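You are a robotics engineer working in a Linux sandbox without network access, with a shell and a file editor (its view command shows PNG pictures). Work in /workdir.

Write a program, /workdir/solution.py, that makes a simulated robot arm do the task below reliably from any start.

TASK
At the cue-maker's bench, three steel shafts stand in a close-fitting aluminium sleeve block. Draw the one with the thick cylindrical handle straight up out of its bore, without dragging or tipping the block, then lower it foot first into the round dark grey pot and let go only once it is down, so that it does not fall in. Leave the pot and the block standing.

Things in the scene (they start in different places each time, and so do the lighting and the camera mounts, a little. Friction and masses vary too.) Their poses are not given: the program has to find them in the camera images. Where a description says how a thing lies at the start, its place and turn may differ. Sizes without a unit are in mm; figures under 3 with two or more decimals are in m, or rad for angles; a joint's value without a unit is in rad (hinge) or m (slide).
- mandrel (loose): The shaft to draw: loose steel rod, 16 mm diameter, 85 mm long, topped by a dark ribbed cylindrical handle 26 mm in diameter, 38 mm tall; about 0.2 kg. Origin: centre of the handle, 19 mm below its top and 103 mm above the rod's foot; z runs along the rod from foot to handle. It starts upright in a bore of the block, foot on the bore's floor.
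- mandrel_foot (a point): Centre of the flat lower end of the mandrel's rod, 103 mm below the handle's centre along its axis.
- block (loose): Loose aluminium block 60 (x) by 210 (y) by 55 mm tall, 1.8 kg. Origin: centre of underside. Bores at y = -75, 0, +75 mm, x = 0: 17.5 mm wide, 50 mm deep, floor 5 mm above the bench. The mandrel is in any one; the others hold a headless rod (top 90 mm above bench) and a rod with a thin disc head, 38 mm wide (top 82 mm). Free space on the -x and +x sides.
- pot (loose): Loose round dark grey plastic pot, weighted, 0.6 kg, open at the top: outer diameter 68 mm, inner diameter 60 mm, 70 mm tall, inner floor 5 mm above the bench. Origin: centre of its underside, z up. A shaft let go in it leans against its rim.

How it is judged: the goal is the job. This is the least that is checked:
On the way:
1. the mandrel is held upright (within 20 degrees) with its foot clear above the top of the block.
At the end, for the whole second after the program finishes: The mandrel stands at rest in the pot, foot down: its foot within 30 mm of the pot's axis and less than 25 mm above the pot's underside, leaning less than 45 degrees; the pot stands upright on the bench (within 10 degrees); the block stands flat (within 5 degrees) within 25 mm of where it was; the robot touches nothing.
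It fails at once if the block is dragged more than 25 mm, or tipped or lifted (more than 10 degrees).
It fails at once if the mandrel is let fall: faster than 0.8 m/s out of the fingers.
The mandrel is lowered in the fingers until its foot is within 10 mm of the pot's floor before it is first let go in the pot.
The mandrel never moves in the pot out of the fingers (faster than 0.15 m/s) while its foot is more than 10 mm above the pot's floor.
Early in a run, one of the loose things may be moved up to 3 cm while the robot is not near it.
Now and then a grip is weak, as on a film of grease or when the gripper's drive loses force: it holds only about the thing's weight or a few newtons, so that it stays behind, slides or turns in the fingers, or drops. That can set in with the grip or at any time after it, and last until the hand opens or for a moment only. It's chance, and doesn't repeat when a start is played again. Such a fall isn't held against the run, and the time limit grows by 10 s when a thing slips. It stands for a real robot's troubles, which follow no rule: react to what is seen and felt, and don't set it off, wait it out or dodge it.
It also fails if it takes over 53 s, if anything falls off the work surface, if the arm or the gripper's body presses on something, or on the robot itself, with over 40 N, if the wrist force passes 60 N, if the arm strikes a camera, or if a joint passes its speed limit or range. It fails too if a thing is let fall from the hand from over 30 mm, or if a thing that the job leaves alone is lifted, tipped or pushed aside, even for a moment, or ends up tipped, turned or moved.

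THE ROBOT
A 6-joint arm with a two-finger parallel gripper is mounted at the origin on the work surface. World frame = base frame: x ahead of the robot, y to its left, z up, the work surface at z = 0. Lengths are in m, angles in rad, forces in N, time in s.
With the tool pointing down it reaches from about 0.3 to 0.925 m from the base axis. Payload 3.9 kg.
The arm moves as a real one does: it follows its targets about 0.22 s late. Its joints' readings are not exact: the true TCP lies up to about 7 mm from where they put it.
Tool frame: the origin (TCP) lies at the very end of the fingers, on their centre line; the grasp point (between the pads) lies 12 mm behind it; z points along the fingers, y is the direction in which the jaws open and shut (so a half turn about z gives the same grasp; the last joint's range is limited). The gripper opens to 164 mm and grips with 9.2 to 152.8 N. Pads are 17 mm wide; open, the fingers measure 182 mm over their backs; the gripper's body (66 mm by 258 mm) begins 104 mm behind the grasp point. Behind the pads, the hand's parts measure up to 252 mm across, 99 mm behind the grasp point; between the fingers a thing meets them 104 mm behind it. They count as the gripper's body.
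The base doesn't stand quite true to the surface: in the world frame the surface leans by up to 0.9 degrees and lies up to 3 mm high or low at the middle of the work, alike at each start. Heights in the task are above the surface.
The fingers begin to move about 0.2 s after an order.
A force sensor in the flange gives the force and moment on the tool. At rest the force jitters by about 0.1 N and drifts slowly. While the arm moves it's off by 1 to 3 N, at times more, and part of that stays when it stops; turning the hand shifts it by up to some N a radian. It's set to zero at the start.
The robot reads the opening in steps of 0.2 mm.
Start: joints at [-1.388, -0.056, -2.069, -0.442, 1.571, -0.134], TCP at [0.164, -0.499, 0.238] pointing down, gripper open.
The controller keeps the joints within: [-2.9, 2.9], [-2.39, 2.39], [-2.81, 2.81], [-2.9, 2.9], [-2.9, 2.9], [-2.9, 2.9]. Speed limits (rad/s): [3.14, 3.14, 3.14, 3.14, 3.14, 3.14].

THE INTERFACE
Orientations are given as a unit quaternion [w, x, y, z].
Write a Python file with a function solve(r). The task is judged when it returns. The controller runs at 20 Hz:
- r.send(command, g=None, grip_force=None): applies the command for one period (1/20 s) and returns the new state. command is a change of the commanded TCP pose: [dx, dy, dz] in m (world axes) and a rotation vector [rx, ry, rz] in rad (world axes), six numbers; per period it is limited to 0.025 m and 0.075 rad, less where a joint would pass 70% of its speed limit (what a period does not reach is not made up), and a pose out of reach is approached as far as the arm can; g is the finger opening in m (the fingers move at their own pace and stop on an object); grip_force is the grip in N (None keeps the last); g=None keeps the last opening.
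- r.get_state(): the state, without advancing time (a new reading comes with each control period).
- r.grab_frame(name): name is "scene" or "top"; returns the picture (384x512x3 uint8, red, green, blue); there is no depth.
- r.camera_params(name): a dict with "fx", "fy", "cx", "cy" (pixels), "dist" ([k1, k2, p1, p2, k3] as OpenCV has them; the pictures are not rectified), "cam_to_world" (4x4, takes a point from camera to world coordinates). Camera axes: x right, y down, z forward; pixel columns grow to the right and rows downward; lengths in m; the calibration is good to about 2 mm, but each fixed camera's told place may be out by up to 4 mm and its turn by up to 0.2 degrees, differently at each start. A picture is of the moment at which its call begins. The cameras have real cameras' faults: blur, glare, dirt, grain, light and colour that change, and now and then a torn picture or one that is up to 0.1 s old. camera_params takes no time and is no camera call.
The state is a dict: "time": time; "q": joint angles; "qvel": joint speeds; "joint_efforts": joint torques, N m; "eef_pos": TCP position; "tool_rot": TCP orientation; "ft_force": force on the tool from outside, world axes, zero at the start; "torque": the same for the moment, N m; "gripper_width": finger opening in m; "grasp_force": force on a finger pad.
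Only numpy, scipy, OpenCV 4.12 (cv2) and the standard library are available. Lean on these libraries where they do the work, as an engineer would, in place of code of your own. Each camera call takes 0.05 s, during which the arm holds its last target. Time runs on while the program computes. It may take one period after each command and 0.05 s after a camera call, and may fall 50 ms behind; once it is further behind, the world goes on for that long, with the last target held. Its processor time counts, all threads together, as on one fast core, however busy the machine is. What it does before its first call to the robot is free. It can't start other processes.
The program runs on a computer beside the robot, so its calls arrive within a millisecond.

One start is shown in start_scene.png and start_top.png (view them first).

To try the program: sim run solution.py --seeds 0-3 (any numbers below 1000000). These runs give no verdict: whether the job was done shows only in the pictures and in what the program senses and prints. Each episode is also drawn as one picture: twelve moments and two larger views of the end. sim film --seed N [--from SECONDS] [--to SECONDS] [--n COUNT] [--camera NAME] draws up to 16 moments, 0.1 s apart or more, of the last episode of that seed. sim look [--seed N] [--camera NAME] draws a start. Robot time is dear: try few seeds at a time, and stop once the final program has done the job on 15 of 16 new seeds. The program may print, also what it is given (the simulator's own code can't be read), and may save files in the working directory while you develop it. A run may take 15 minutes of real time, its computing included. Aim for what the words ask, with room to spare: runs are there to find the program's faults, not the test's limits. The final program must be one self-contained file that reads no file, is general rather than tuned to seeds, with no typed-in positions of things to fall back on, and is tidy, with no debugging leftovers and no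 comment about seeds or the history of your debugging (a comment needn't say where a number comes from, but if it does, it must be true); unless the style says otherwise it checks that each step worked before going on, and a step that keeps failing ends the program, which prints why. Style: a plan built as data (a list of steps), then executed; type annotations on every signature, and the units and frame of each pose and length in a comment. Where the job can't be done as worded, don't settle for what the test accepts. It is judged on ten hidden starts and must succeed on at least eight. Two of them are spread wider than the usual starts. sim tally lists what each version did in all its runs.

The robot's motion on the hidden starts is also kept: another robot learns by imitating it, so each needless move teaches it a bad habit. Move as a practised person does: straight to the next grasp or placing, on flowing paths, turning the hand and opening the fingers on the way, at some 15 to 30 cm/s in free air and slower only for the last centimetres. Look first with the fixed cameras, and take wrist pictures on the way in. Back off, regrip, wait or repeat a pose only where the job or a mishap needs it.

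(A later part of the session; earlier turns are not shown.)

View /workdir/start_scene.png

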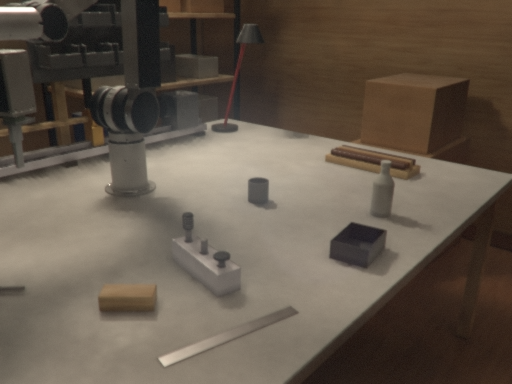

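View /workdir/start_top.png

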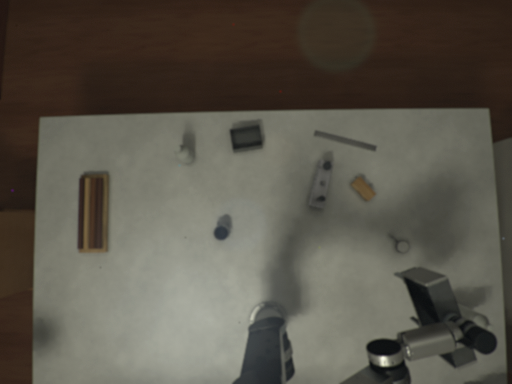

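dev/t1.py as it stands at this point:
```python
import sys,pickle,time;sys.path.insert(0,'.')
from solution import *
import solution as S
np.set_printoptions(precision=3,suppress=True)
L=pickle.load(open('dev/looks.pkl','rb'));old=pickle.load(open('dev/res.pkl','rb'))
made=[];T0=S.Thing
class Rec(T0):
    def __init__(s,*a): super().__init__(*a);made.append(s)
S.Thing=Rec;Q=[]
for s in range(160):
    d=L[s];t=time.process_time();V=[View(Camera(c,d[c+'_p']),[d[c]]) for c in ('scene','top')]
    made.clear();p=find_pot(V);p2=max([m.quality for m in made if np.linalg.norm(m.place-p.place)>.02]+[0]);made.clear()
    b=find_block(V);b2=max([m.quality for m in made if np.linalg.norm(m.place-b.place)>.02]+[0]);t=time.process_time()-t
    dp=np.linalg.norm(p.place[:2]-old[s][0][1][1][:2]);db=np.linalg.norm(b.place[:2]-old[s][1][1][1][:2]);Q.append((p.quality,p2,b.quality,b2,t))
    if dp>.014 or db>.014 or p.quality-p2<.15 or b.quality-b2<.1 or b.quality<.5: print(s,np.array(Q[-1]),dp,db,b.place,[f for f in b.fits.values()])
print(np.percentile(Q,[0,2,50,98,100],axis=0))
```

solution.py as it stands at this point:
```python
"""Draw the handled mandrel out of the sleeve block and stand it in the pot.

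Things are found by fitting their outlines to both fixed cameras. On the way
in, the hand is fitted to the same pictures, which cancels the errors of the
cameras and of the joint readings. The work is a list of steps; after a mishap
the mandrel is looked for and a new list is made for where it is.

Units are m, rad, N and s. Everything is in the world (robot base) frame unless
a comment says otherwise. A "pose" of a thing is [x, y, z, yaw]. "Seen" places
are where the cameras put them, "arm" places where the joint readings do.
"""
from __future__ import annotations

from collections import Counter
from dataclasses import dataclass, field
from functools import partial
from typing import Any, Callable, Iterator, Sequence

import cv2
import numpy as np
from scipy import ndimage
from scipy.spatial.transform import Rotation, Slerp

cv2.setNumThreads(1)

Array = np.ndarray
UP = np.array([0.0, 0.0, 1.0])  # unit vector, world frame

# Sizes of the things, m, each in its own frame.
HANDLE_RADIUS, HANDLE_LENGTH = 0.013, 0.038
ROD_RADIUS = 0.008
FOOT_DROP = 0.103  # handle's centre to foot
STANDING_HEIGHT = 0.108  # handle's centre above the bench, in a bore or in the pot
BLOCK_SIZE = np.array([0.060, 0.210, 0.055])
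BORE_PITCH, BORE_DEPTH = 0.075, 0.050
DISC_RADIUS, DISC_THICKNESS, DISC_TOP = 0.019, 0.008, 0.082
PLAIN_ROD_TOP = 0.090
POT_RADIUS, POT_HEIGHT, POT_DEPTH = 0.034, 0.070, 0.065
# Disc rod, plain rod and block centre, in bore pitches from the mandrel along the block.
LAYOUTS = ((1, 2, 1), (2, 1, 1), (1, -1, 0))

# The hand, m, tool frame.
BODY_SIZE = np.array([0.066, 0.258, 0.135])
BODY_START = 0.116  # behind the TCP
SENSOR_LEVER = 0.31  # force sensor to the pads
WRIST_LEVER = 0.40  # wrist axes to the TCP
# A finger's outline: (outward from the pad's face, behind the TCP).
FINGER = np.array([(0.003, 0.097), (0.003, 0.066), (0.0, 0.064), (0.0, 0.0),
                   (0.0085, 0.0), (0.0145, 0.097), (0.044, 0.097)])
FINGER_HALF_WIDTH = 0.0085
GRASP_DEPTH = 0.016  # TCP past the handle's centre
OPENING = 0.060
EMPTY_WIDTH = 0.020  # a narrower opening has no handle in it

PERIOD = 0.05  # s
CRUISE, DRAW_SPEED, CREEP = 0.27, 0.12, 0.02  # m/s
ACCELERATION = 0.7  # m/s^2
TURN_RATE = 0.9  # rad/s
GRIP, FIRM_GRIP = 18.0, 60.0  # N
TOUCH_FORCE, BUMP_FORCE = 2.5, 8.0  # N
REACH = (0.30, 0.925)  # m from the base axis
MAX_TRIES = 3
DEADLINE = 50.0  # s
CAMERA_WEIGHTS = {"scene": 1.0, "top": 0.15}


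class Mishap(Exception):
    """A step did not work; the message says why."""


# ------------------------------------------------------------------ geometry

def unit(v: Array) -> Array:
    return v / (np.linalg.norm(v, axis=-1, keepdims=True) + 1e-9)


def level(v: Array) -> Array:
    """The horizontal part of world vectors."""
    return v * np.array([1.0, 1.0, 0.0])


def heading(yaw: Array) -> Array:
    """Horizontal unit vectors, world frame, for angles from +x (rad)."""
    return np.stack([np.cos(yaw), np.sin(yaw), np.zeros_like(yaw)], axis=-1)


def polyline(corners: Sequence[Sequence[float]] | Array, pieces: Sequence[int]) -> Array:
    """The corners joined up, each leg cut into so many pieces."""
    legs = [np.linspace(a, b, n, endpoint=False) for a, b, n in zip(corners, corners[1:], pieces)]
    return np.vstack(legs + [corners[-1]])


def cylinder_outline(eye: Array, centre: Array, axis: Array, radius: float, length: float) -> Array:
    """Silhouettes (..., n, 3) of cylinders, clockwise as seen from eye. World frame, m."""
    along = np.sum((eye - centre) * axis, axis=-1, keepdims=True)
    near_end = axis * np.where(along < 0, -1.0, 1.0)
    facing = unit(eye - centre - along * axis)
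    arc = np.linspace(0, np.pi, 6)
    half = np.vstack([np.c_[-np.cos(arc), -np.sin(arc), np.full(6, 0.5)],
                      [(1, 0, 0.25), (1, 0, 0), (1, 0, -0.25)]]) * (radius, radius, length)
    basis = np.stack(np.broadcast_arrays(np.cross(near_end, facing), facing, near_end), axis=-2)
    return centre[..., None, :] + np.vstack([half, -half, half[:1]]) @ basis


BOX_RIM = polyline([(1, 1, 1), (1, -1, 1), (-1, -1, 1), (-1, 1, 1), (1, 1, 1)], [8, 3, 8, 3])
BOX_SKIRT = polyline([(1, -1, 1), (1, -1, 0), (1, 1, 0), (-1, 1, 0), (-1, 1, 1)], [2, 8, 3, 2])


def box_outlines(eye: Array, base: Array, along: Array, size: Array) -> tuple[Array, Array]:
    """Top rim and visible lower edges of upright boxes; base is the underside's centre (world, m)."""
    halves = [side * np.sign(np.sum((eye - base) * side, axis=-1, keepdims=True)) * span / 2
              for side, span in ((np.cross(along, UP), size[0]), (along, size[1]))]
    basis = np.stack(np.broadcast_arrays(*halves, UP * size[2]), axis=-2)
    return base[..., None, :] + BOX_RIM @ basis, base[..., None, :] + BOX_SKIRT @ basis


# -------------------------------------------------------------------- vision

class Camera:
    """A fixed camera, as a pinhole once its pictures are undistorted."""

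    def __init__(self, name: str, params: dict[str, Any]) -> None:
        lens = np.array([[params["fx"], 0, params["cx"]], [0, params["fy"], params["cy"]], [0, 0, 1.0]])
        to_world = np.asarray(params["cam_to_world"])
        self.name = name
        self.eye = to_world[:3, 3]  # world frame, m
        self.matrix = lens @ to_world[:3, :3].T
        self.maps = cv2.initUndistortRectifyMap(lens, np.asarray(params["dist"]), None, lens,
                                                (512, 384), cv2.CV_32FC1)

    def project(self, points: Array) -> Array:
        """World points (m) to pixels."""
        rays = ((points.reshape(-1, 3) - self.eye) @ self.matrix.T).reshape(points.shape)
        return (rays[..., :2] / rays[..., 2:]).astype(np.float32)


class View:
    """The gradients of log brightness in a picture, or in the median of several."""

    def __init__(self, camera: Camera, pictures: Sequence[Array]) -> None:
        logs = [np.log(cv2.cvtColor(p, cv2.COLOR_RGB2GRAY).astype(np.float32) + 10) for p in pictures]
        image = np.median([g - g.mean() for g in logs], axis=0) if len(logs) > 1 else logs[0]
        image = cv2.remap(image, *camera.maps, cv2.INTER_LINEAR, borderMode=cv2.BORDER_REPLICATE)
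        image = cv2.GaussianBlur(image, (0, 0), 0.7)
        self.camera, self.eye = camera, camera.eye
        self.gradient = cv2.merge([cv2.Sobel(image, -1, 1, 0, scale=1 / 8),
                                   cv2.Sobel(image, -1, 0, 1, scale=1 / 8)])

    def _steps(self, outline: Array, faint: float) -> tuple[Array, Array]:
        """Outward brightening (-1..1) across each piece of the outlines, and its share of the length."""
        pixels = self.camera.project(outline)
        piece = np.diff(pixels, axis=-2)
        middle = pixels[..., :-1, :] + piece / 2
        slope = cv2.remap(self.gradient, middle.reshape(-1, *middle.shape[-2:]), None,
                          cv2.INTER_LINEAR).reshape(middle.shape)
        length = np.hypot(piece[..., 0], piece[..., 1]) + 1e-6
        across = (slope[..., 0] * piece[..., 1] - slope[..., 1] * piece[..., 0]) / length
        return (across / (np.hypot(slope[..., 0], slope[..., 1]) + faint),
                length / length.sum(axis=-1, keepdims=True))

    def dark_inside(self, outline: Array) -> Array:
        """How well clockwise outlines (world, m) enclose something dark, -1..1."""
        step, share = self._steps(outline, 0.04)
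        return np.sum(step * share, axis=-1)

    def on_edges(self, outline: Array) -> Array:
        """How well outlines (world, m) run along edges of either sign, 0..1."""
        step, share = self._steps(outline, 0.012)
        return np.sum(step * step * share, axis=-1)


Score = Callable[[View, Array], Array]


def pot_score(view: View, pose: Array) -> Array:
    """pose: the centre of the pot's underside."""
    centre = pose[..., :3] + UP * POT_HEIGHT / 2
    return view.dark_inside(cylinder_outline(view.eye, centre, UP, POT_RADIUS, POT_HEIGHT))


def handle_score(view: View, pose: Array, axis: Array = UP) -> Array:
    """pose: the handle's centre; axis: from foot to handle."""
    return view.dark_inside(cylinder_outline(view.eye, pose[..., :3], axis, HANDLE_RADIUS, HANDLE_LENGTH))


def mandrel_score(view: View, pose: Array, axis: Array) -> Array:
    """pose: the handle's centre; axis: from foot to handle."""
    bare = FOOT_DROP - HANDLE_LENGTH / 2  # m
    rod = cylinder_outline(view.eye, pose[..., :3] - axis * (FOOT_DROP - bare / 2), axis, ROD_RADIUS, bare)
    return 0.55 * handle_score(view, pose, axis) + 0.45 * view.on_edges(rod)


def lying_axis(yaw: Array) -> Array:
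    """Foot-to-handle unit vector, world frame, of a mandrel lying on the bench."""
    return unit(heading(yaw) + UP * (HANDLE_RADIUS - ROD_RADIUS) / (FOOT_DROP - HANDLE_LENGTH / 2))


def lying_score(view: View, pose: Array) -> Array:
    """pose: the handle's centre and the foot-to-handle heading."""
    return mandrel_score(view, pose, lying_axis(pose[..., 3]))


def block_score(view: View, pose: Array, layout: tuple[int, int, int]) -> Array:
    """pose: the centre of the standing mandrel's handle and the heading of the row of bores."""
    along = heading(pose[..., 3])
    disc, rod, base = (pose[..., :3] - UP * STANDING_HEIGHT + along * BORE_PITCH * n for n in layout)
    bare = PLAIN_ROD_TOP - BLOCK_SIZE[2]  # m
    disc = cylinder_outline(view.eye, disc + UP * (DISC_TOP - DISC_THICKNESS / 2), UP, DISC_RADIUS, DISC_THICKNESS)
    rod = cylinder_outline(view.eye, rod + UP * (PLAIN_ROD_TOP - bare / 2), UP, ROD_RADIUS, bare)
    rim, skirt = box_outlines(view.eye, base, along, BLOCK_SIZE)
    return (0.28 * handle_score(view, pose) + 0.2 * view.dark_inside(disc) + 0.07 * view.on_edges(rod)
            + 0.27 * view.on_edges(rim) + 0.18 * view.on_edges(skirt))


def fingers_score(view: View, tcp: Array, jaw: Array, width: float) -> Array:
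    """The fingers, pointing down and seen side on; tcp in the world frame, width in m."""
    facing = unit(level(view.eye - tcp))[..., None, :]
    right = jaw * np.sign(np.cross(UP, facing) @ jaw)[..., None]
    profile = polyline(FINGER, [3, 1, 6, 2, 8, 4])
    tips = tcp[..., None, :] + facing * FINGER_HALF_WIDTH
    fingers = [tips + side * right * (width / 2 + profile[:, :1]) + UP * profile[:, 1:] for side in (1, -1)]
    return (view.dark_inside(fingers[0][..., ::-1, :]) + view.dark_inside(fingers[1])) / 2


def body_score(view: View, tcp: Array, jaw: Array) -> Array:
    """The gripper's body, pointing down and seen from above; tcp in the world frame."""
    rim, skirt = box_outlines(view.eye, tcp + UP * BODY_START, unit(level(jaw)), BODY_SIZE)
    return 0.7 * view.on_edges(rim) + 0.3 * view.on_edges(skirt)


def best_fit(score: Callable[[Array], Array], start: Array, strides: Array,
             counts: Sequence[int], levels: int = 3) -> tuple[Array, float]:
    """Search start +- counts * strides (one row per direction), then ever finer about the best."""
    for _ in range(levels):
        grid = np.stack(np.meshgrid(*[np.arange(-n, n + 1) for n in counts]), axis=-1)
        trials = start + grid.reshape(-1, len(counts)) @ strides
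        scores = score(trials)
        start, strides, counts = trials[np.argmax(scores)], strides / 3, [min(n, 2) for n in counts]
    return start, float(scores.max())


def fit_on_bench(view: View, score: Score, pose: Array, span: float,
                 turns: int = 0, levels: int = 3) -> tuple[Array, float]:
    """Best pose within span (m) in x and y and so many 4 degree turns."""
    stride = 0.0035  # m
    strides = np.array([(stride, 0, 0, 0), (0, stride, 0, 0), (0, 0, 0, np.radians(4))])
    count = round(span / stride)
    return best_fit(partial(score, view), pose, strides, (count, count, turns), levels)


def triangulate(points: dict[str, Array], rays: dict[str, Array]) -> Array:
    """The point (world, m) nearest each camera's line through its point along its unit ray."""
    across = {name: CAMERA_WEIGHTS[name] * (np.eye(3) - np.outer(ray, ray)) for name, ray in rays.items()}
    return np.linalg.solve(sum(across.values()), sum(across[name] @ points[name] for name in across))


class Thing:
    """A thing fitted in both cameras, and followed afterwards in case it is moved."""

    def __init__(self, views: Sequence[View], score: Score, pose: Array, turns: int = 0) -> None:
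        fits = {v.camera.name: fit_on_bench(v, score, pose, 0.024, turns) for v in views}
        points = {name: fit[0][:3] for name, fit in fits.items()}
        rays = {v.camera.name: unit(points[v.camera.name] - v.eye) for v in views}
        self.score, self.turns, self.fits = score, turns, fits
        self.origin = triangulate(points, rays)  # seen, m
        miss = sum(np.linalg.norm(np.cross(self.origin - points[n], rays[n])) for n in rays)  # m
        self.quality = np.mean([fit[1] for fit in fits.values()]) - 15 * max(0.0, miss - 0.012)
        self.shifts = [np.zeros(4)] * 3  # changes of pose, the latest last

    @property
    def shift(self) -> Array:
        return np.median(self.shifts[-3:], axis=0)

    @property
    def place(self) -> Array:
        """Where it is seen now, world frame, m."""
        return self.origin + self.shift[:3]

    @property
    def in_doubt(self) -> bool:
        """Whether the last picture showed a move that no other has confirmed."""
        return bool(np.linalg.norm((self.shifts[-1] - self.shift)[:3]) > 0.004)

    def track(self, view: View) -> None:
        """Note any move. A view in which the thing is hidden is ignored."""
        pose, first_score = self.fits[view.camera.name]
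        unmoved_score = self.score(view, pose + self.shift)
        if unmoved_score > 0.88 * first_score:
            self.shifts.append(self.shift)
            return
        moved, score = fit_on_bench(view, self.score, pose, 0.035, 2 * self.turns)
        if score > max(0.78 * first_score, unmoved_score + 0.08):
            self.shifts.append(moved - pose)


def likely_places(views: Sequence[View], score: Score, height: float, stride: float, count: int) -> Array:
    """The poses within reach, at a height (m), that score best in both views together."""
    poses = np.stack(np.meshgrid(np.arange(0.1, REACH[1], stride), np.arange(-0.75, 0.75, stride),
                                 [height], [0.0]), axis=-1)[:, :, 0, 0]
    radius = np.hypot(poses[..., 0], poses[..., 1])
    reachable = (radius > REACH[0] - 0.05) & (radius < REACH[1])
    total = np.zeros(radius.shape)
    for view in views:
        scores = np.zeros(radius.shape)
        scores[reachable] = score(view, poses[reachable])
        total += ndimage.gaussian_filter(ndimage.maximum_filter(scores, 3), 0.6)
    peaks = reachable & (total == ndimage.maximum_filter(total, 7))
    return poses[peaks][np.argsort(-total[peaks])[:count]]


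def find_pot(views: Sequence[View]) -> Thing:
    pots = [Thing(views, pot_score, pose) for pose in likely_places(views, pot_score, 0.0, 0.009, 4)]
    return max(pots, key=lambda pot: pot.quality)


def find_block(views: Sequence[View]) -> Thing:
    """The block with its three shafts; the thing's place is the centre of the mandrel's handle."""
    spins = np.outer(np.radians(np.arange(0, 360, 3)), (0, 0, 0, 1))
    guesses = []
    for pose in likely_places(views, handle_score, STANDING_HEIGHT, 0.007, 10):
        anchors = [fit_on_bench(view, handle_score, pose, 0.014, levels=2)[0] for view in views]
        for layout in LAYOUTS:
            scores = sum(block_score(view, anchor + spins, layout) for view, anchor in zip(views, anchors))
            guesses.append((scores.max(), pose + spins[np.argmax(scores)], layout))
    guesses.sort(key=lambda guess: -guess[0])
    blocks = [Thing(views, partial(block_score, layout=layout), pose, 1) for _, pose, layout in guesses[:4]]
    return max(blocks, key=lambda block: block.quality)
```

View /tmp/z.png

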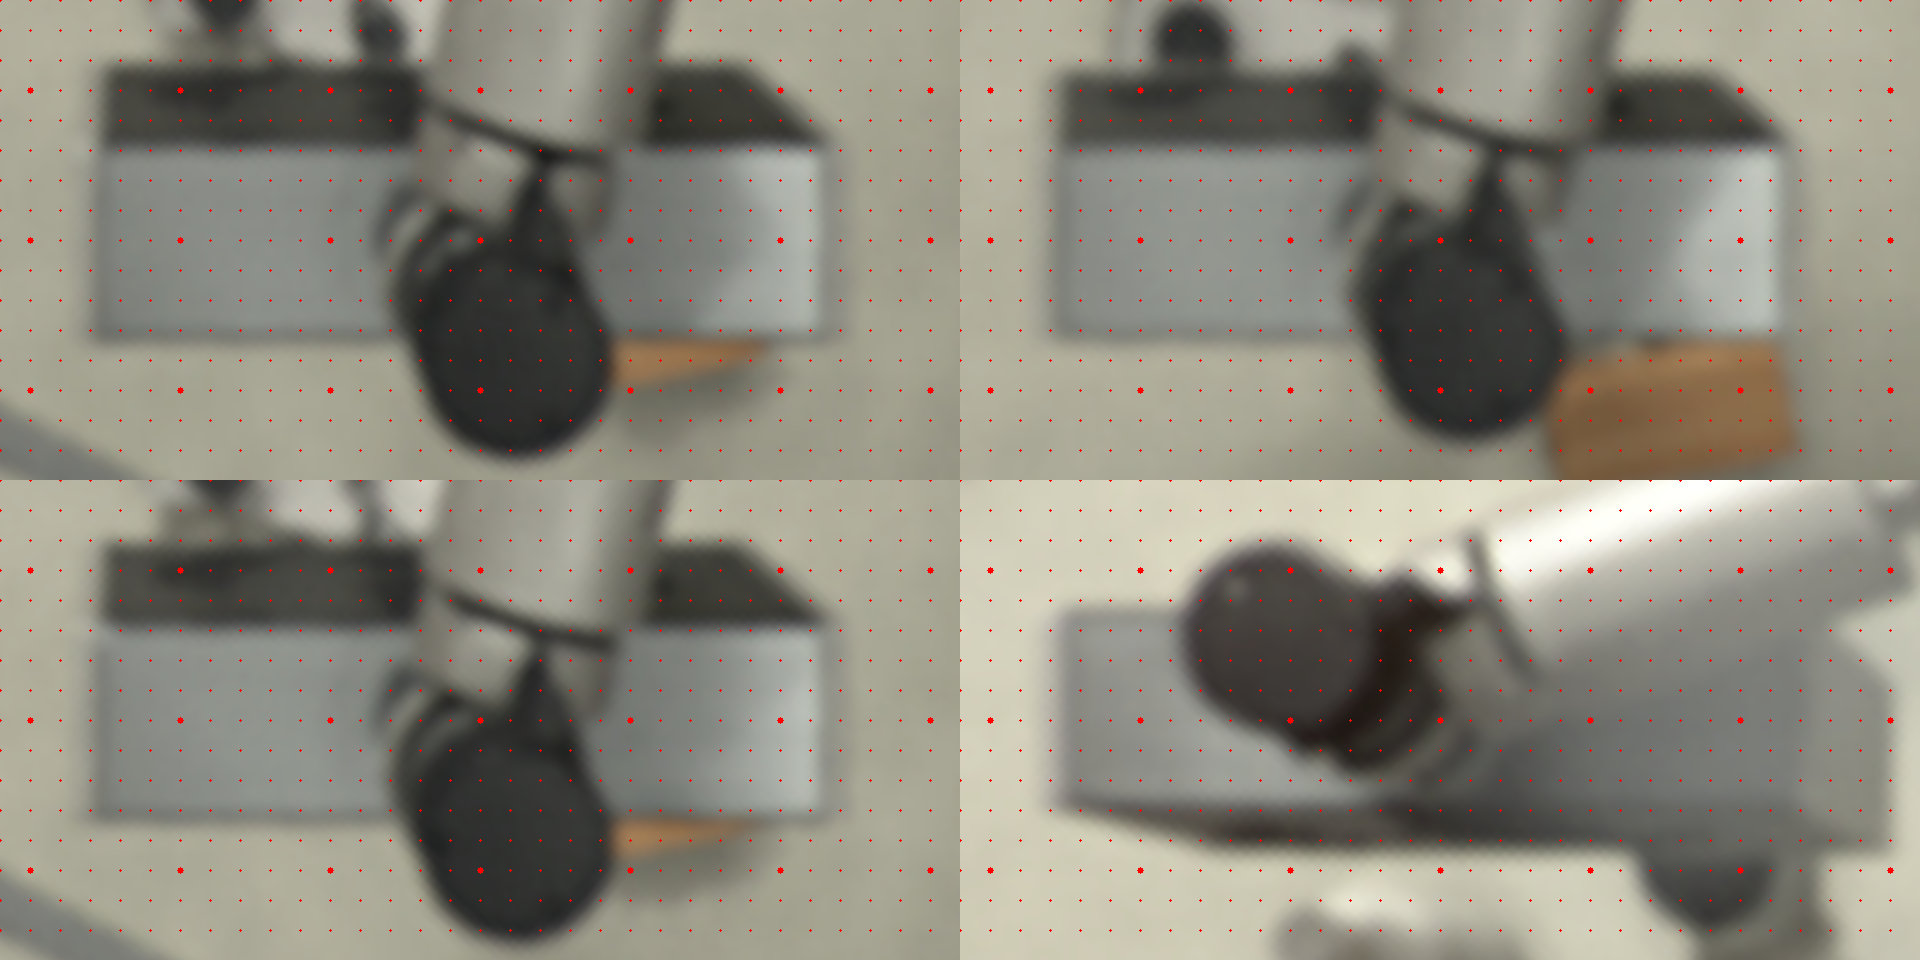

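```bash
cd /workdir; python3 - <<'E'
s=open('solution.py').read()
s=s.replace("BODY_SIZE = np.array([0.066, 0.258, 0.135])","BODY_SIZE = np.array([0.066, 0.251, 0.135])  # the housing, as it shows in the pictures")
a=s.index("def fit_on_bench");b=s.index("def triangulate")
s=s[:a]+'''def bench_axes(view: View, point: Array) -> Array:
    """Two level unit steps at a point (world), sideways and away, stretched to look equally long."""
    ray = unit(point - view.eye)
    away = unit(level(ray) + (1e-6, 0, 0))
    return np.array([np.cross(away, UP), away / abs(ray[2])])


def fit_on_bench(view: View, score: Score, pose: Array, span: float,
                 turns: int = 0, levels: int = 3) -> tuple[Array, float]:
    """Best pose at the same height, within span (m) across the view and so many 4 degree turns."""
    stride = 0.003  # m
    strides = np.diag([0, 0, 0, np.radians(4)])[[0, 1, 3]]
    strides[:2, :3] = bench_axes(view, pose[:3]) * stride
    count = round(span / stride)
    return best_fit(partial(score, view), pose, strides, (count, count, turns), levels)


'''+s[b:]
s=s.replace("fit_on_bench(v, score, pose, 0.024, turns)","fit_on_bench(v, score, pose, 0.021, turns)")
s=s.replace("""        total += ndimage.gaussian_filter(ndimage.maximum_filter(scores, 3), 0.6)
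""","""        to_view = np.linalg.inv(bench_axes(view, poses[reachable].mean(axis=0)[:3])[:, :2])
        leeway = np.linalg.norm(nearby @ to_view, axis=-1) <= 0.013  # the cameras disagree this much, m
        total += ndimage.gaussian_filter(ndimage.maximum_filter(scores, footprint=leeway), 0.8)
""").replace("""    total = np.zeros(radius.shape)
""","""    nearby = np.stack(np.meshgrid(np.arange(-5, 6), np.arange(-5, 6)), axis=-1) * stride
    total = np.zeros(radius.shape)
""")
s+='''

def find_lying(views: Sequence[View], first_views: Sequence[View]) -> Thing:
    """The mandrel on its side on the bench; what was already in the first pictures doesn't count."""
    first = {view.camera.name: view for view in first_views}

    def new_handle(view: View, pose: Array) -> Array:
        axes = heading(np.radians([0.0, 45.0, 90.0, 135.0]))
        now, before = (np.max([handle_score(v, pose, axis) for axis in axes], axis=0)
                       for v in (view, first[view.camera.name]))
        return now - 0.7 * np.maximum(before, 0)

    def new_mandrel(view: View, pose: Array) -> Array:
        return lying_score(view, pose) - 0.5 * np.maximum(lying_score(first[view.camera.name], pose), 0)

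    spins = np.outer(np.radians(np.arange(0, 360, 8)), (0, 0, 0, 1))
    guesses = []
    for pose in likely_places(views, new_handle, HANDLE_RADIUS, 0.008, 6):
        anchors = [fit_on_bench(view, new_handle, pose, 0.015, levels=2)[0] for view in views]
        scores = sum(new_mandrel(view, anchor + spins) for view, anchor in zip(views, anchors))
        guesses += [(scores[i], pose + spins[i]) for i in np.argsort(-scores)[:2]]
    guesses.sort(key=lambda guess: -guess[0])
    return max((Thing(views, new_mandrel, pose, 2) for _, pose in guesses[:4]), key=lambda m: m.quality)


# -------------------------------------------------------------------- motion

def tool_rotation(attitude: Array) -> Rotation:
    """attitude: [yaw, tilt], rad. Yaw is the heading of tool x; tilt leans the wrist that way."""
    return Rotation.from_euler("ZYX", [attitude[0], attitude[1], np.pi])


def rounded_path(points: Sequence[Array], blend: float) -> Array:
    """Close-set points along a polyline, each corner rounded from up to blend (m) before it."""
    t = np.linspace(0, 1, 25)[:, None]
    path = [points[0]]
    for i in range(1, len(points) - 1):
        corner, ends = points[i], []
        for j in (i - 1, i + 1):
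            leg = points[j] - corner
            room = np.linalg.norm(leg) * (1.0 if j in (0, len(points) - 1) else 0.5)
            ends.append(corner + unit(leg) * min(room, blend + 2 * np.linalg.norm(level(unit(leg))) * blend))
        path.extend((1 - t) ** 2 * ends[0] + 2 * t * (1 - t) * corner + t ** 2 * ends[1])
    path = np.array(path + [points[-1]])
    run = np.r_[0, np.cumsum(np.linalg.norm(np.diff(path, axis=0), axis=1))]
    marks = np.linspace(0, run[-1], max(3, int(run[-1] / 0.002)))
    return np.stack([np.interp(marks, run, column) for column in path.T], axis=-1)


class Arm:
    """The commanded hand. Its places are arm places: world frame as the joint readings have it, m."""

    def __init__(self, robot: Any) -> None:
        self.robot = robot
        self.state = robot.get_state()
        self.target = self.tcp.copy()
        tool_x = Rotation.from_quat(self.state["tool_rot"], scalar_first=True).apply((1, 0, 0))
        self.attitude = np.array([np.arctan2(tool_x[1], tool_x[0]), 0.0])
        self.speed = 0.0  # along the path, m/s
        self.trim = np.zeros(3)  # sidestep wanted from the path being followed, m
        self.opening: float | None = None  # m
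        self.grip_force = GRIP
        self.history: list[dict[str, Any]] = [self.state]

    @property
    def tcp(self) -> Array:
        return np.asarray(self.state["eef_pos"])

    @property
    def width(self) -> float:
        return self.state["gripper_width"]

    def usual(self, key: str, count: int = 8) -> Array:
        """The median of a sensor's last readings, leaving out the two newest."""
        return np.median([state[key] for state in self.history[-count - 2:-2] or self.history], axis=0)

    def push_up(self) -> float:
        """The sudden upward force on the hand, N."""
        return self.state["ft_force"][2] - self.usual("ft_force")[2]

    def send(self, target: Array | None = None, attitude: Array | None = None) -> None:
        """One period towards a target (m) and attitude (rad); None holds the last one."""
        move = np.zeros(3) if target is None else target - self.target
        turn = np.zeros(2) if attitude is None else attitude - self.attitude
        move *= min(1.0, 0.024 / (np.linalg.norm(move) + 1e-9))
        turn *= min(1.0, 0.07 / (np.linalg.norm(turn) + 1e-9))
        rotation = tool_rotation(self.attitude + turn) * tool_rotation(self.attitude).inv()
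        self.state = self.robot.send(np.r_[move, rotation.as_rotvec()], self.opening, self.grip_force)
        self.target, self.attitude = self.target + move, self.attitude + turn
        self.history.append(self.state)

    def wait_for(self, done: Callable[[], bool], seconds: float) -> bool:
        """Hold still until done, or for so long at most."""
        self.speed = 0.0
        for _ in range(round(seconds / PERIOD)):
            if done():
                break
            self.send()
        return done()

    def follow(self, points: Sequence[Array], speed: float, end_speed: float = 0.0, blend: float = 0.04,
               attitude: Array | None = None, turning: tuple[float, float] = (0.0, 0.8),
               braking: float = ACCELERATION) -> Iterator[float]:
        """Flow from the present target through points (m), yielding the length left each period.

        The hand turns to attitude over the share of the path given by turning. Between
        periods the caller may take a picture, change trim or stop.
        """
        path = rounded_path([self.target, *points], blend)
        chords = np.diff(path, axis=0)
        run = np.r_[0, np.cumsum(np.linalg.norm(chords, axis=1) + 1e-9)]
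        turn = np.zeros(2) if attitude is None else attitude - self.attitude
        share = np.clip((run / run[-1] - turning[0]) / (turning[1] - turning[0]), 0, 1)
        attitudes = self.attitude + np.outer(share * share * (3 - 2 * share), turn)
        bend = np.linalg.norm(np.diff(unit(chords), axis=0), axis=1) / np.diff(run)[1:]
        twist = np.linalg.norm(np.gradient(attitudes, run, axis=0), axis=1)
        limit = np.minimum(speed, TURN_RATE / (twist + 1e-6))
        limit[1:-1] = np.minimum(limit[1:-1], np.sqrt(ACCELERATION / (bend + 1e-6)))
        limit[-1] = max(end_speed, 0.02)
        limit = np.sqrt(np.minimum.accumulate((limit ** 2 + 2 * braking * run)[::-1])[::-1] - 2 * braking * run)

        self.trim, sidestep, done = np.zeros(3), np.zeros(3), 0.0
        clock = self.robot.get_state()["time"]
        while done < run[-1] or (end_speed == 0 and np.linalg.norm(self.trim - sidestep) > 0.001):
            now = self.robot.get_state()["time"]
            span, clock = min(now - clock + PERIOD, 2 * PERIOD), now + PERIOD  # makes up for a picture
            owed = self.trim - sidestep
            sidestep += owed * min(0.6, 0.1 * span / (np.linalg.norm(owed) + 1e-9))
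            held_back = np.linalg.norm(level(owed)) > 0.01 and run[-1] - done < 0.1
            wanted = CREEP if held_back else np.interp(done + self.speed * span / 2, run, limit)
            self.speed = min(wanted, self.speed + ACCELERATION * span)
            done = min(run[-1], done + self.speed * span)
            self.send(np.array([np.interp(done, run, column) for column in path.T]) + sidestep,
                      np.array([np.interp(done, run, column) for column in attitudes.T]))
            yield run[-1] - done
        self.speed = min(self.speed, end_speed)


# --------------------------------------------------------------------- steps

@dataclass
class Job:
    """What the steps know and share."""
    arm: Arm
    cameras: dict[str, Camera]
    home: Array  # TCP at the start, arm place, m
    first_views: list[View] = field(default_factory=list)
    pot: Thing | None = None
    block: Thing | None = None
    lying: Thing | None = None  # the mandrel, if it has fallen on the bench
    in_bore: bool = True  # the foot is known to be in its bore
    in_pot: bool = False  # the foot is known to be below the pot's rim
    hand_errors: dict[str, list[Array]] = field(default_factory=dict)  # seen less arm place, m, by camera
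    hand_error: Array = field(default_factory=lambda: np.zeros(3))  # the same, from both cameras
    hold: Array = field(default_factory=lambda: np.zeros(3))  # handle's centre in the tool frame, m
    upright: Array = field(default_factory=lambda: np.zeros(2))  # attitude that holds it upright, rad
    slide: float = 0.0  # how far it has slid down in the fingers, m
    free_torque: Array = field(default_factory=lambda: np.zeros(3))  # wrist moment touching nothing, N m

    @property
    def holding(self) -> bool:
        return self.arm.opening == 0 and EMPTY_WIDTH < self.arm.width < 2 * HANDLE_RADIUS + 0.005

    def tcp_for(self, handle: Array) -> Array:
        """Arm place of the TCP that puts the held, upright handle's centre at a seen place, m."""
        return handle - tool_rotation(self.upright).apply(self.hold) + UP * self.slide - self.hand_error

    def survey(self, count: int) -> list[View]:
        """Both cameras' views of a still scene, each the median of count pictures."""
        rounds = [[self.arm.robot.grab_frame(name) for name in self.cameras] for _ in range(count)]
        return [View(camera, pictures) for camera, pictures in zip(self.cameras.values(), zip(*rounds))]

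    def glance(self, name: str) -> View:
        """One picture on the move, which also keeps track of the pot."""
        view = View(self.cameras[name], [self.arm.robot.grab_frame(name)])
        self.pot.track(view)
        return view


def see_hand(job: Job, view: View) -> Array | None:
    """Seen place (m) of the downward TCP, up to a shift along the ray; None if it doesn't show."""
    tcp, jaw = job.arm.tcp, tool_rotation(job.arm.attitude).apply((0, 1, 0))
    score = (partial(fingers_score, view, jaw=jaw, width=job.arm.width) if view.camera.name == "scene"
             else partial(body_score, view, jaw=jaw))
    ray = unit(tcp - view.eye)
    across = unit(np.cross(ray, np.cross(jaw, ray) + ray * 1e-6))
    seen, quality = best_fit(score, tcp, np.array([across, np.cross(ray, across)]) * 0.002, (9, 11))
    return seen if quality > 0.35 else None


def learn_hand_error(job: Job, view: View) -> None:
    """Update the difference between where the cameras and the joint readings put the hand."""
    seen = see_hand(job, view)
    if seen is not None:
        job.hand_errors.setdefault(view.camera.name, []).append(seen - job.arm.tcp)
        errors = {name: np.median(job.hand_errors.get(name, [np.zeros(3)])[-3:], axis=0) for name in job.cameras}
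        rays = {name: unit(job.arm.tcp - camera.eye) for name, camera in job.cameras.items()}
        job.hand_error = triangulate(errors, rays)


def see_slide(job: Job) -> float:
    """Look how far (m) the upright mandrel has slid down in the downward fingers."""
    view = job.glance("scene")
    tcp = see_hand(job, view)
    if tcp is None:
        return job.slide
    slides = np.r_[job.slide + np.arange(-0.004, 0.0041, 0.001), np.arange(0, HANDLE_LENGTH, 0.001)]
    scores = mandrel_score(view, tcp + np.outer(GRASP_DEPTH - slides, UP), UP)
    return float(slides[np.argmax(scores)]) if scores.max() > scores[:9].max() + 0.06 else job.slide


def give_way(job: Job) -> Array:
    """A small level step (m) that eases the sideways force on the downward fingers."""
    force = np.cross(UP, job.arm.state["torque"] - job.free_torque) / SENSOR_LEVER  # N
    return unit(force) * np.clip(np.linalg.norm(force) - 0.4, 0, 6) * 0.00006


def check_held(job: Job) -> None:
    if not job.holding:
        raise Mishap("the mandrel slipped out of the fingers")


def check_unbumped(job: Job) -> None:
    """Stop, and take the pressure off, if the hand has run into something."""
    arm = job.arm
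    if np.linalg.norm(arm.state["ft_force"] - arm.usual("ft_force")) > BUMP_FORCE:
        arm.speed, back = 0.0, np.asarray(arm.history[-3]["eef_pos"])
        for _ in range(4):
            arm.send(back)
        raise Mishap("the hand ran into something")


def over_and_down(start: Array, goal: Array, height: float) -> list[Array]:
    """Waypoints (m) from start to goal: across at a height, unless goal is right below, and down."""
    if np.linalg.norm(level(goal - start)) < 0.012:
        return [goal]
    rise = [level(start) + UP * height] if start[2] < height - 0.02 else []
    return rise + [level(goal) + UP * height, goal]


def touch_down(job: Job, height: float, margin: float, overrun: float) -> bool:
    """Lower the TCP until something bears it: briskly to margin above a height, then slowly to
    overrun below it (arm place, m). Ends pressing lightly, or returns False if nothing was met."""
    arm, loaded = job.arm, job.holding
    for stop, speed, end_speed in ((height + margin, DRAW_SPEED, CREEP), (height - overrun, CREEP, 0.0)):
        while arm.target[2] > stop + 0.001:
            for _ in arm.follow([level(arm.target) + UP * stop], speed, end_speed, braking=0.3):
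                if loaded:
                    check_held(job)
                if arm.push_up() > TOUCH_FORCE and settle_on_contact(arm):
                    return True
                if arm.speed == 0:
                    break
    return False


def settle_on_contact(arm: Arm) -> bool:
    """Stop where the hand is; tell whether the upward force stays, as a real contact's does."""
    free, place = arm.usual("ft_force")[2], level(arm.target) + UP * arm.tcp[2]
    arm.speed = 0.0
    for _ in range(4):
        arm.send(place)
    return arm.state["ft_force"][2] - free > TOUCH_FORCE / 2


def look(job: Job) -> None:
    """Find the pot, the block and which shaft is the mandrel."""
    views = job.survey(3)
    pot, block = find_pot(views), find_block(views)
    if pot.quality < 0.42 or block.quality < 0.42:
        raise Mishap(f"no sure sight of the pot ({pot.quality:.2f}) and the block ({block.quality:.2f})")
    job.first_views, job.pot, job.block = views, pot, block


def reach(job: Job) -> None:
    """Bring the open fingers round the handle, side on to the scene camera so that it can centre them."""
    arm, block = job.arm, job.block
    facing = job.cameras["scene"].eye - block.place
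    yaw = min(wrist_yaws(np.arctan2(facing[1], facing[0]), np.pi, block.place),
              key=lambda option: abs(option - arm.attitude[0]))
    job.upright, job.hold, job.slide = np.array([yaw, 0.0]), np.array([0, 0, -GRASP_DEPTH]), 0.0
    arm.opening, arm.grip_force = OPENING, GRIP
    goal = job.tcp_for(block.place)
    route = over_and_down(arm.target, goal, goal[2] + 0.1)
    midway_look, periods, pictures = True, 0, 0
    for left in arm.follow(route, CRUISE, blend=0.05, attitude=job.upright, braking=0.15):
        check_unbumped(job)
        periods += 1
        if np.linalg.norm(level(arm.tcp - arm.target)) < 0.012 and left < 0.1 and periods >= 2 and pictures < 6:
            view = job.glance(("scene", "top")[pictures % 2])
            learn_hand_error(job, view)
            periods, pictures = 0, pictures + 1
        elif (left < 0.25 and midway_look) or (block.in_doubt and periods >= 2):
            view = job.glance("scene")
            midway_look, periods = False, 0
        else:
            continue
        if view.camera.name == "scene":
            block.track(view)
        arm.trim = job.tcp_for(block.place) - goal
    if np.linalg.norm(level(arm.tcp - job.tcp_for(block.place))) > 0.012:
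        raise Mishap("the fingers did not get to the handle")


def grip(job: Job) -> None:
    """Close on the handle; over the block, give way sideways so as not to push it."""
    arm = job.arm
    arm.opening, arm.speed, firm = 0.0, 0.0, 0
    for _ in range(20):
        if arm.width > 2 * HANDLE_RADIUS + 0.02:
            job.free_torque = arm.usual("torque", 3)
        arm.send(arm.target + (give_way(job) if job.in_bore else 0))
        firm += job.holding and arm.state["grasp_force"] > 0.6 * arm.grip_force
        if firm >= 2:
            return
        if arm.width < EMPTY_WIDTH:
            job.in_bore = False
            raise Mishap("the fingers closed without the handle between them")
    raise Mishap("the grip did not take hold")


def draw(job: Job) -> None:
    """Pull straight up until the foot is clear of the block; if it slides, set it back."""
    arm = job.arm
    seat, watched = arm.target[2], False
    for _ in arm.follow([arm.target + UP * (BORE_DEPTH + 0.035)], DRAW_SPEED, DRAW_SPEED, braking=0.3):
        lift = arm.tcp[2] - seat
        job.in_bore = lift - job.slide < BORE_DEPTH
        check_held(job)
        check_unbumped(job)
        arm.trim = arm.trim + give_way(job)
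        if lift > 0.018 and not watched:
            watched = True
            if see_slide(job) > 0.006 and (slide := see_slide(job)) > 0.006:
                arm.speed, job.slide = 0.0, slide
                touch_down(job, seat + slide, 0.012, slide)
                raise Mishap("the mandrel slid in the fingers")
    job.in_bore = False


def carry(job: Job) -> None:
    """Arc over to the pot and start down, the foot still above its rim."""
    arm, pot = job.arm, job.pot
    job.in_pot = False

    def above_rim() -> Array:
        """The TCP's arm place, m."""
        return job.tcp_for(pot.place + UP * (POT_HEIGHT + FOOT_DROP + 0.005))

    goal = above_rim()
    clear = job.tcp_for(level(job.block.place) + UP * (job.block.place[2] + 0.125))[2]  # TCP height, m
    route = [level(arm.target) + UP * clear, goal + UP * 0.05, goal]
    if arm.target[2] > clear - 0.005 or np.linalg.norm(level(goal - arm.target)) < 0.06:
        route = route[1:]
    looks = [(0.3, "top"), (0.13, "scene")]  # length of path left (m), camera
    for left in arm.follow(route, CRUISE, 0.08, attitude=job.upright, braking=0.4):
        check_held(job)
        check_unbumped(job)
        if looks and left < looks[0][0]:
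            name = looks.pop(0)[1]
            if name == "scene" and job.upright[1] == 0:
                job.slide = see_slide(job)
            else:
                job.glance(name)
            if pot.in_doubt:
                job.glance(name)
            arm.trim = above_rim() - goal
    if np.linalg.norm(level(arm.target - above_rim())) > 0.006:
        raise Mishap("the mandrel is not over the pot")


def lower(job: Job) -> None:
    """Go down until the foot stands on the pot's floor."""
    arm = job.arm
    floor = job.tcp_for(job.pot.place + UP * STANDING_HEIGHT)[2]  # TCP height, m
    arm.grip_force = GRIP
    try:
        touched = touch_down(job, floor, 0.010 if job.upright[1] == 0 else 0.020, 0.014 + job.slide)
    finally:
        job.in_pot = arm.tcp[2] - floor < POT_DEPTH - 0.015
    if not touched:
        raise Mishap("the foot did not meet the pot's floor")
    if arm.tcp[2] - floor + job.slide > POT_DEPTH - 0.018:
        raise Mishap("the foot met the pot's rim")


def let_go(job: Job) -> None:
    arm = job.arm
    arm.opening = OPENING
    if not arm.wait_for(lambda: arm.width > 2 * HANDLE_RADIUS + 0.008, 1.5):
        raise Mishap("the fingers did not open")


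def withdraw(job: Job) -> None:
    """Rise clear of the handle."""
    arm = job.arm
    for _ in arm.follow([arm.target + UP * 0.07], 0.18):
        check_unbumped(job)
    if not arm.wait_for(lambda: np.linalg.norm(arm.target - arm.tcp) < 0.004, 1.0):
        raise Mishap("the hand did not come away")


# ------------------------------------------------------------------ recovery

def wrist_yaws(yaw: float, period: float, wrist: Array) -> list[float]:
    """The yaws (rad) equal to yaw modulo period that the last joint allows with the wrist at a place (m)."""
    options = yaw + period * np.arange(-4, 5)
    return list(options[np.abs(np.arctan2(wrist[1], wrist[0]) - 0.15 - options) < 2.4])


def wrist_place(tcp: Array, attitude: Array) -> Array:
    """Where the wrist is (world, m) for a TCP and attitude."""
    return tcp - tool_rotation(attitude).apply((0, 0, WRIST_LEVER))


def feasible(tcp: Array, attitude: Array) -> bool:
    """Whether the wrist is within reach and the last joint within range; tcp in the world frame, m."""
    wrist = wrist_place(tcp, attitude)
    return REACH[0] < np.linalg.norm(level(wrist)) < REACH[1] - 0.08 and attitude[0] in wrist_yaws(attitude[0], 9.0, wrist)


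def choose_regrasp(job: Job) -> tuple[Array, Array]:
    """Attitudes (rad) for taking the lying mandrel and for holding it upright over the pot.

    The hand leans over the handle's end to take it, and the other way, over the
    side it came from, to stand it up; so it never has to lie flat.
    """
    course = np.mean([fit[0][3] for fit in job.lying.fits.values()])  # foot to handle, rad
    swing = np.arccos(lying_axis(course)[2])  # rad
    back = job.block.place - job.pot.place
    options = []
    for lean in np.radians([28, 20, 12, 4]):
        for half_turns in range(-3, 4):
            sign = (-1) ** half_turns
            take = np.array([course + half_turns * np.pi, sign * lean])
            for aside in np.radians(np.arange(-40, 41, 10)):
                for turns in (-1, 0, 1):
                    yaw = np.arctan2(back[1], back[0]) + aside + np.pi * (sign > 0) + 2 * np.pi * turns
                    stand = np.array([yaw, sign * (lean - swing)])
                    effort = abs(take[0] - job.arm.attitude[0]) + abs(yaw - take[0]) + 0.5 * abs(aside)
                    options.append((effort - 12 * lean, take, stand))
    for _, take, stand in sorted(options, key=lambda option: option[0]):
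        if feasible(job.lying.place, take) and feasible(job.pot.place, stand):
            return take, stand
    raise Mishap("the mandrel lies where the hand cannot stand it up from")


def reach_lying(job: Job) -> None:
    """Bring the leaning fingers round the lying handle, their tips just above the bench."""
    arm = job.arm
    take, job.upright = choose_regrasp(job)
    rotation, handle = tool_rotation(take), job.lying.place
    goal = handle + rotation.apply((0, 0, 0.009)) - job.hand_error
    arm.opening, arm.grip_force = OPENING - 0.01, FIRM_GRIP
    route = over_and_down(arm.target, goal + UP * 0.04, goal[2] + 0.14)
    for _ in arm.follow(route, CRUISE, 0.08, attitude=take, turning=(0.0, 0.7)):
        check_unbumped(job)
    if touch_down(job, goal[2], 0.008, 0.001):
        if arm.tcp[2] > goal[2] + 0.008:
            raise Mishap("the fingers came down on something beside the mandrel")
        arm.send(arm.target + UP * 0.0015)
    job.hold, job.slide = rotation.inv().apply(handle - job.hand_error - arm.target), 0.0


def lift(job: Job) -> None:
    """Raise the mandrel off the bench and turn it towards the way it will be stood up."""
    arm = job.arm
    top = job.tcp_for(job.block.place + UP * 0.125)[2]  # TCP height, m
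    for _ in arm.follow([level(arm.target) + UP * top], 0.18,
                        attitude=np.array([job.upright[0], 0.0]), turning=(0.45, 1.0)):
        check_held(job)
        check_unbumped(job)


def rise(job: Job) -> None:
    """Take the held mandrel straight up again and have a fresh look at the pot."""
    arm = job.arm
    for _ in arm.follow([level(arm.target) + UP * job.tcp_for(job.block.place + UP * 0.125)[2]], DRAW_SPEED):
        check_held(job)
    for name in (*job.cameras, "scene"):
        job.glance(name)


def stand_back(job: Job) -> None:
    """Move the hand towards where it started, out of the cameras' way."""
    arm = job.arm
    way = level(job.home - arm.target)
    goal = level(arm.target) + unit(way) * min(0.35, np.linalg.norm(way)) + UP * job.home[2]
    route = [level(arm.target) + UP * goal[2], goal] if arm.target[2] < goal[2] - 0.06 else [goal]
    yaw = np.clip(arm.attitude[0], *(np.arctan2(goal[1], goal[0]) + np.array([-2.0, 2.0])))
    for _ in arm.follow(route, CRUISE, attitude=np.array([yaw, 0.0]), turning=(0.2, 1.0)):
        check_unbumped(job)
    arm.wait_for(lambda: np.linalg.norm(arm.target - arm.tcp) < 0.01, 0.5)


def shows_in_pot(job: Job, scene: View) -> bool:
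    """Whether a handle that was not there at first now stands above the pot's rim."""
    def new_handle(view: View, pose: Array) -> Array:
        axis = unit(pose[..., :3] - job.pot.place)
        return handle_score(view, pose, axis) - np.maximum(handle_score(job.first_views[0], pose, axis), 0)

    pose = np.r_[job.pot.place + UP * (STANDING_HEIGHT - 0.004), 0]
    strides = np.c_[np.array([unit(np.cross(pose[:3] - scene.eye, UP)), UP]) * 0.003, (0, 0)]
    return best_fit(partial(new_handle, scene), pose, strides, (15, 8))[1] > 0.4


def shows_in_bore(job: Job, scene: View) -> bool:
    """Whether the handle stands over its bore as it did at first."""
    for _ in range(2):
        job.block.track(scene)
    pose = job.block.fits["scene"][0]
    now = fit_on_bench(scene, handle_score, pose + job.block.shift, 0.003)[1]
    return now > 0.75 * handle_score(job.first_views[0], pose)


def search(job: Job) -> None:
    """Find out where the mandrel has come to rest."""
    arm, job.lying, last = job.arm, None, None
    while not (job.in_bore or job.in_pot) and arm.robot.get_state()["time"] < DEADLINE:
        views = job.survey(1)
        for view in views * 2:
            job.pot.track(view)
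        found = find_lying(views, job.first_views)
        if found.quality > 0.33:
            if last is not None and np.linalg.norm(found.place - last.place) < 0.003:
                job.lying = found
                return
            last = found
        elif shows_in_bore(job, views[0]):
            job.in_bore = True
        elif shows_in_pot(job, views[0]):
            job.in_pot = True
        elif np.linalg.norm(level(arm.target - job.home)) > 0.02:
            stand_back(job)
        else:
            raise Mishap("the mandrel is nowhere to be seen")


# ---------------------------------------------------------------------- plan

@dataclass(frozen=True)
class Step:
    """A part of the job. Its action checks its own outcome and raises Mishap if that is bad."""
    name: str
    action: Callable[[Job], None]


FINISH = [Step("let go", let_go), Step("withdraw", withdraw)]
PLACE = [Step("carry to the pot", carry), Step("lower into the pot", lower), *FINISH]
FROM_BORE = [Step("reach for the handle", reach), Step("grip", grip), Step("draw", draw), *PLACE]
FROM_BENCH = [Step("reach for the lying mandrel", reach_lying), Step("grip", grip), Step("lift", lift), *PLACE]
FROM_START = [Step("look", look), *FROM_BORE]
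FROM_HAND = [Step("rise", rise), *PLACE]
FIND_AGAIN = [Step("open the hand", let_go), Step("search", search)]


def replan(job: Job, after: Step) -> list[Step]:
    """The steps that remain after a search, or after any step that failed."""
    if job.block is None:
        return FROM_START
    if job.holding and not job.in_bore:
        return FROM_HAND
    if after.action is search and (job.in_pot or job.in_bore or job.lying):
        return FINISH if job.in_pot else FROM_BORE if job.in_bore else FROM_BENCH
    return FIND_AGAIN


def solve(r: Any) -> None:
    arm = Arm(r)
    job = Job(arm, {name: Camera(name, r.camera_params(name)) for name in CAMERA_WEIGHTS}, arm.tcp.copy())
    plan, failures = list(FROM_START), Counter()
    while plan:
        step = plan.pop(0)
        if r.get_state()["time"] > DEADLINE + 10 * bool(failures):
            print(f"Stopped: out of time before '{step.name}'.")
            return
        try:
            step.action(job)
        except Mishap as mishap:
            arm.speed = 0.0
            failures[step.name] += 1
            print(f"{arm.state['time']:.1f} s: '{step.name}' failed: {mishap}.")
            if failures[step.name] >= MAX_TRIES:
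                print(f"Stopped: '{step.name}' failed {MAX_TRIES} times.")
                return
            plan = list(replan(job, step))
        else:
            if step.action is search:
                plan = list(replan(job, step))
    print("Done: the mandrel is in the pot.")
'''
s=s.replace("Rotation, Slerp","Rotation").replace("CRUISE, DRAW_SPEED, CREEP = 0.27, 0.12, 0.02","CRUISE, DRAW_SPEED, CREEP = 0.27, 0.12, 0.016")
open('solution.py','w').write(s)
E
export OMP_NUM_THREADS=1 OPENBLAS_NUM_THREADS=1; python3 dev/t1.py | cut -c1-150
cat > dev/rec_tail.py <<'E'

import pickle as _pk, traceback as _tb
_solve=solve
class _Rec:
    def __init__(s,r): s.r=r;s.log=[];s.frames=[];s.params={};s.step=None;s.notes=[];s.hook=None
    def send(s,c,g=None,f=None):
        if s.hook: c,g,f=s.hook(s,c,g,f)
        st=s.r.send(c,g,f);s.log.append((s.step,np.array(c),g,f,st));return st
    def get_state(s): return s.r.get_state()
    def grab_frame(s,n):
        st=s.r.get_state();f=s.r.grab_frame(n);s.frames.append((s.step,n,st,f));return f
    def camera_params(s,n): s.params[n]=s.r.camera_params(n);return s.params[n]
def solve(r):
    R=_Rec(r);np.set_printoptions(precision=1,suppress=True,linewidth=200);R.hook=globals().get('HOOK')
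    seen=set()
    for L in (FROM_START,FROM_BENCH,FROM_HAND,FIND_AGAIN):
        for st in L:
            if id(st) in seen: continue
            seen.add(id(st))
            def wrap(st=st,act=st.action):
                def f(job):
                    R.step=st.name;R.job=job;n=len(R.log)
                    try: act(job)
                    finally:
                        F=np.array([l[4]['ft_force'] for l in R.log[n:]] or [[0,0,0]]);M=np.array([l[4]['torque'] for l in R.log[n:]] or [[0,0,0]])
                        msg='%5.2f %-20s tcp %s w %.1f dF %s side %.1f'%(r.get_state()['time'],st.name,job.arm.tcp*1e3,job.arm.width*1e3,np.ptp(F,axis=0),np.linalg.norm((M-job.free_torque)[:,:2],axis=1).max()/.31)
                        if st.name=='look' and job.pot: msg='%.2f look pot %s %.2f block %s %.2f'%(r.get_state()['time'],job.pot.place*1e3,job.pot.quality,job.block.place*1e3,job.block.quality)
                        if st.name.startswith('reach for the h'): msg+=' err %s shift %s\n      %s'%(job.hand_error*1e3,job.block.shift*1e3,{k:(np.array(v)*1e3).round(1).tolist() for k,v in job.hand_errors.items()})
                        if st.name.startswith('lower'): msg+=' floor err %.1f slide %.1f potshift %s'%((job.arm.tcp-job.tcp_for(job.pot.place+UP*STANDING_HEIGHT))[2]*1e3,job.slide*1e3,job.pot.shift*1e3)
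                        if st.name=='search': msg+=' bore %s pot %s lying %s'%(job.in_bore,job.in_pot,job.lying and (job.lying.place*1e3,round(job.lying.quality,2),[np.degrees(f[0][3]).round() for f in job.lying.fits.values()]))
                        print(msg)
                return f
            w=wrap()
            if st.action is search: globals()['search']=w
            object.__setattr__(st,'action',w)
    try: _solve(R)
    except Exception: print(_tb.format_exc())
    R.step='end'
    for n in ('scene','top'): R.grab_frame(n)
    tag=int(R.frames[0][3].astype(np.int64).sum());print('tag',tag)
    _pk.dump((R.log,R.frames,R.params),open(f'/workdir/dev/log/{tag}.pkl','wb'))
E
cat > dev/go.sh <<'E'
cd /workdir; cat solution.py $2 dev/rec_tail.py > dev/rec.py; sim run dev/rec.py --seeds $1
E
```

```text
8 [0.77  0.459 0.669 0.513 0.231] 0.01623888309496554 0.009451954922351511 [ 0.435 -0.158  0.109] [(array([ 0.432, -0.158,  0.108,  5.422]), 0.6460449
21 [0.79  0.55  0.58  0.492 0.287] 0.002097376177167994 0.0036130064371445165 [ 0.573 -0.18   0.112] [(array([ 0.568, -0.174,  0.108,  2.469]), 0.5454
22 [0.583 0.478 0.691 0.484 0.282] 0.03149766029221821 0.005441855672391325 [ 0.518 -0.124  0.126] [(array([ 0.486, -0.094,  0.108,  3.979]), 0.728132
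42 [0.689 0.464 0.677 0.441 0.539] 0.016094444917666508 0.004775032455905981 [ 0.538 -0.19   0.112] [(array([ 0.531, -0.184,  0.108,  2.888]), 0.70632
53 [0.673 0.417 0.718 0.586 0.378] 0.0217594629830704 0.0029637729823997387 [ 0.636 -0.108  0.123] [(array([ 0.614, -0.083,  0.108,  5.492]), 0.742376
54 [0.789 0.378 0.621 0.43  0.37 ] 0.014916000490558575 0.01420638185122178 [ 0.428 -0.346  0.107] [(array([ 0.429, -0.349,  0.108,  1.683]), 0.638062
57 [0.822 0.516 0.681 0.581 0.358] 0.0031555261574615938 0.001926407018661367 [ 0.503 -0.185  0.104] [(array([ 0.51 , -0.191,  0.108,  5.482]), 0.7044
73 [0.772 0.45  0.538 0.445 0.349] 0.004323070206261323 0.0018311843217339915 [ 0.641 -0.108  0.108] [(array([ 0.642, -0.108,  0.108,  2.071]), 0.4360
76 [0.632 0.401 0.653 0.494 0.249] 0.021499114587015183 0.011806391545220325 [0.599 0.051 0.123] [(array([0.576, 0.081, 0.108, 4.646]), 0.671414494514
79 [0.669 0.443 0.64  0.526 0.243] 0.018799631889643793 0.0645454892198789 [ 0.644 -0.13   0.121] [(array([ 0.624, -0.107,  0.108,  1.848]), 0.6221081
82 [0.648 0.478 0.679 0.612 0.311] 0.019024669110853615 0.004121776179579791 [ 0.606 -0.148  0.122] [(array([ 0.585, -0.124,  0.108,  2.924]), 0.74333
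84 [0.705 0.394 0.746 0.542 0.252] 0.01506429014240829 0.004805081711435235 [ 0.484 -0.081  0.117] [(array([ 0.467, -0.065,  0.108,  0.564]), 0.743022
89 [0.625 0.512 0.661 0.566 0.247] 0.007618632285829109 0.00520141100838637 [ 0.424 -0.127  0.104] [(array([ 0.43 , -0.135,  0.108,  5.145]), 0.698941
107 [0.813 0.437 0.618 0.537 0.292] 0.004314450110633762 0.006884846667869713 [ 0.44  -0.212  0.105] [(array([ 0.445, -0.217,  0.108,  2.215]), 0.5406
109 [0.643 0.412 0.694 0.515 0.249] 0.017476869635960565 0.002267594146224097 [ 0.537 -0.198  0.117] [(array([ 0.522, -0.184,  0.108,  4.534]), 0.6528
119 [0.556 0.402 0.656 0.443 0.293] 0.022412454496408808 0.0020675104556991137 [ 0.627 -0.136  0.122] [(array([ 0.605, -0.111,  0.108,  1.639]), 0.668
120 [0.795 0.259 0.596 0.503 0.265] 0.005714368676909386 0.006135763730613123 [ 0.521 -0.329  0.104] [(array([ 0.527, -0.334,  0.108,  2.379]), 0.5075
130 [0.76  0.504 0.653 0.471 0.241] 0.0047960288990127565 0.01447401502843016 [ 0.442 -0.336  0.1  ] [(array([ 0.458, -0.347,  0.108,  1.167]), 0.6920
140 [0.608 0.423 0.578 0.472 0.238] 0.0030217033958034175 0.014320921027314035 [ 0.583 -0.06   0.113] [(array([ 0.573, -0.051,  0.108,  5.471]), 0.601
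156 [0.757 0.406 0.682 0.557 0.256] 0.005654743994409816 0.03943574158127764 [ 0.432 -0.188  0.117] [(array([ 0.416, -0.176,  0.108,  1.047]), 0.70716
[[0.556 0.259 0.538 0.222 0.227]
 [0.626 0.321 0.579 0.337 0.23 ]
 [0.787 0.447 0.677 0.486 0.273]
 [0.831 0.569 0.728 0.581 0.417]
 [0.842 0.582 0.746 0.612 0.539]]
```

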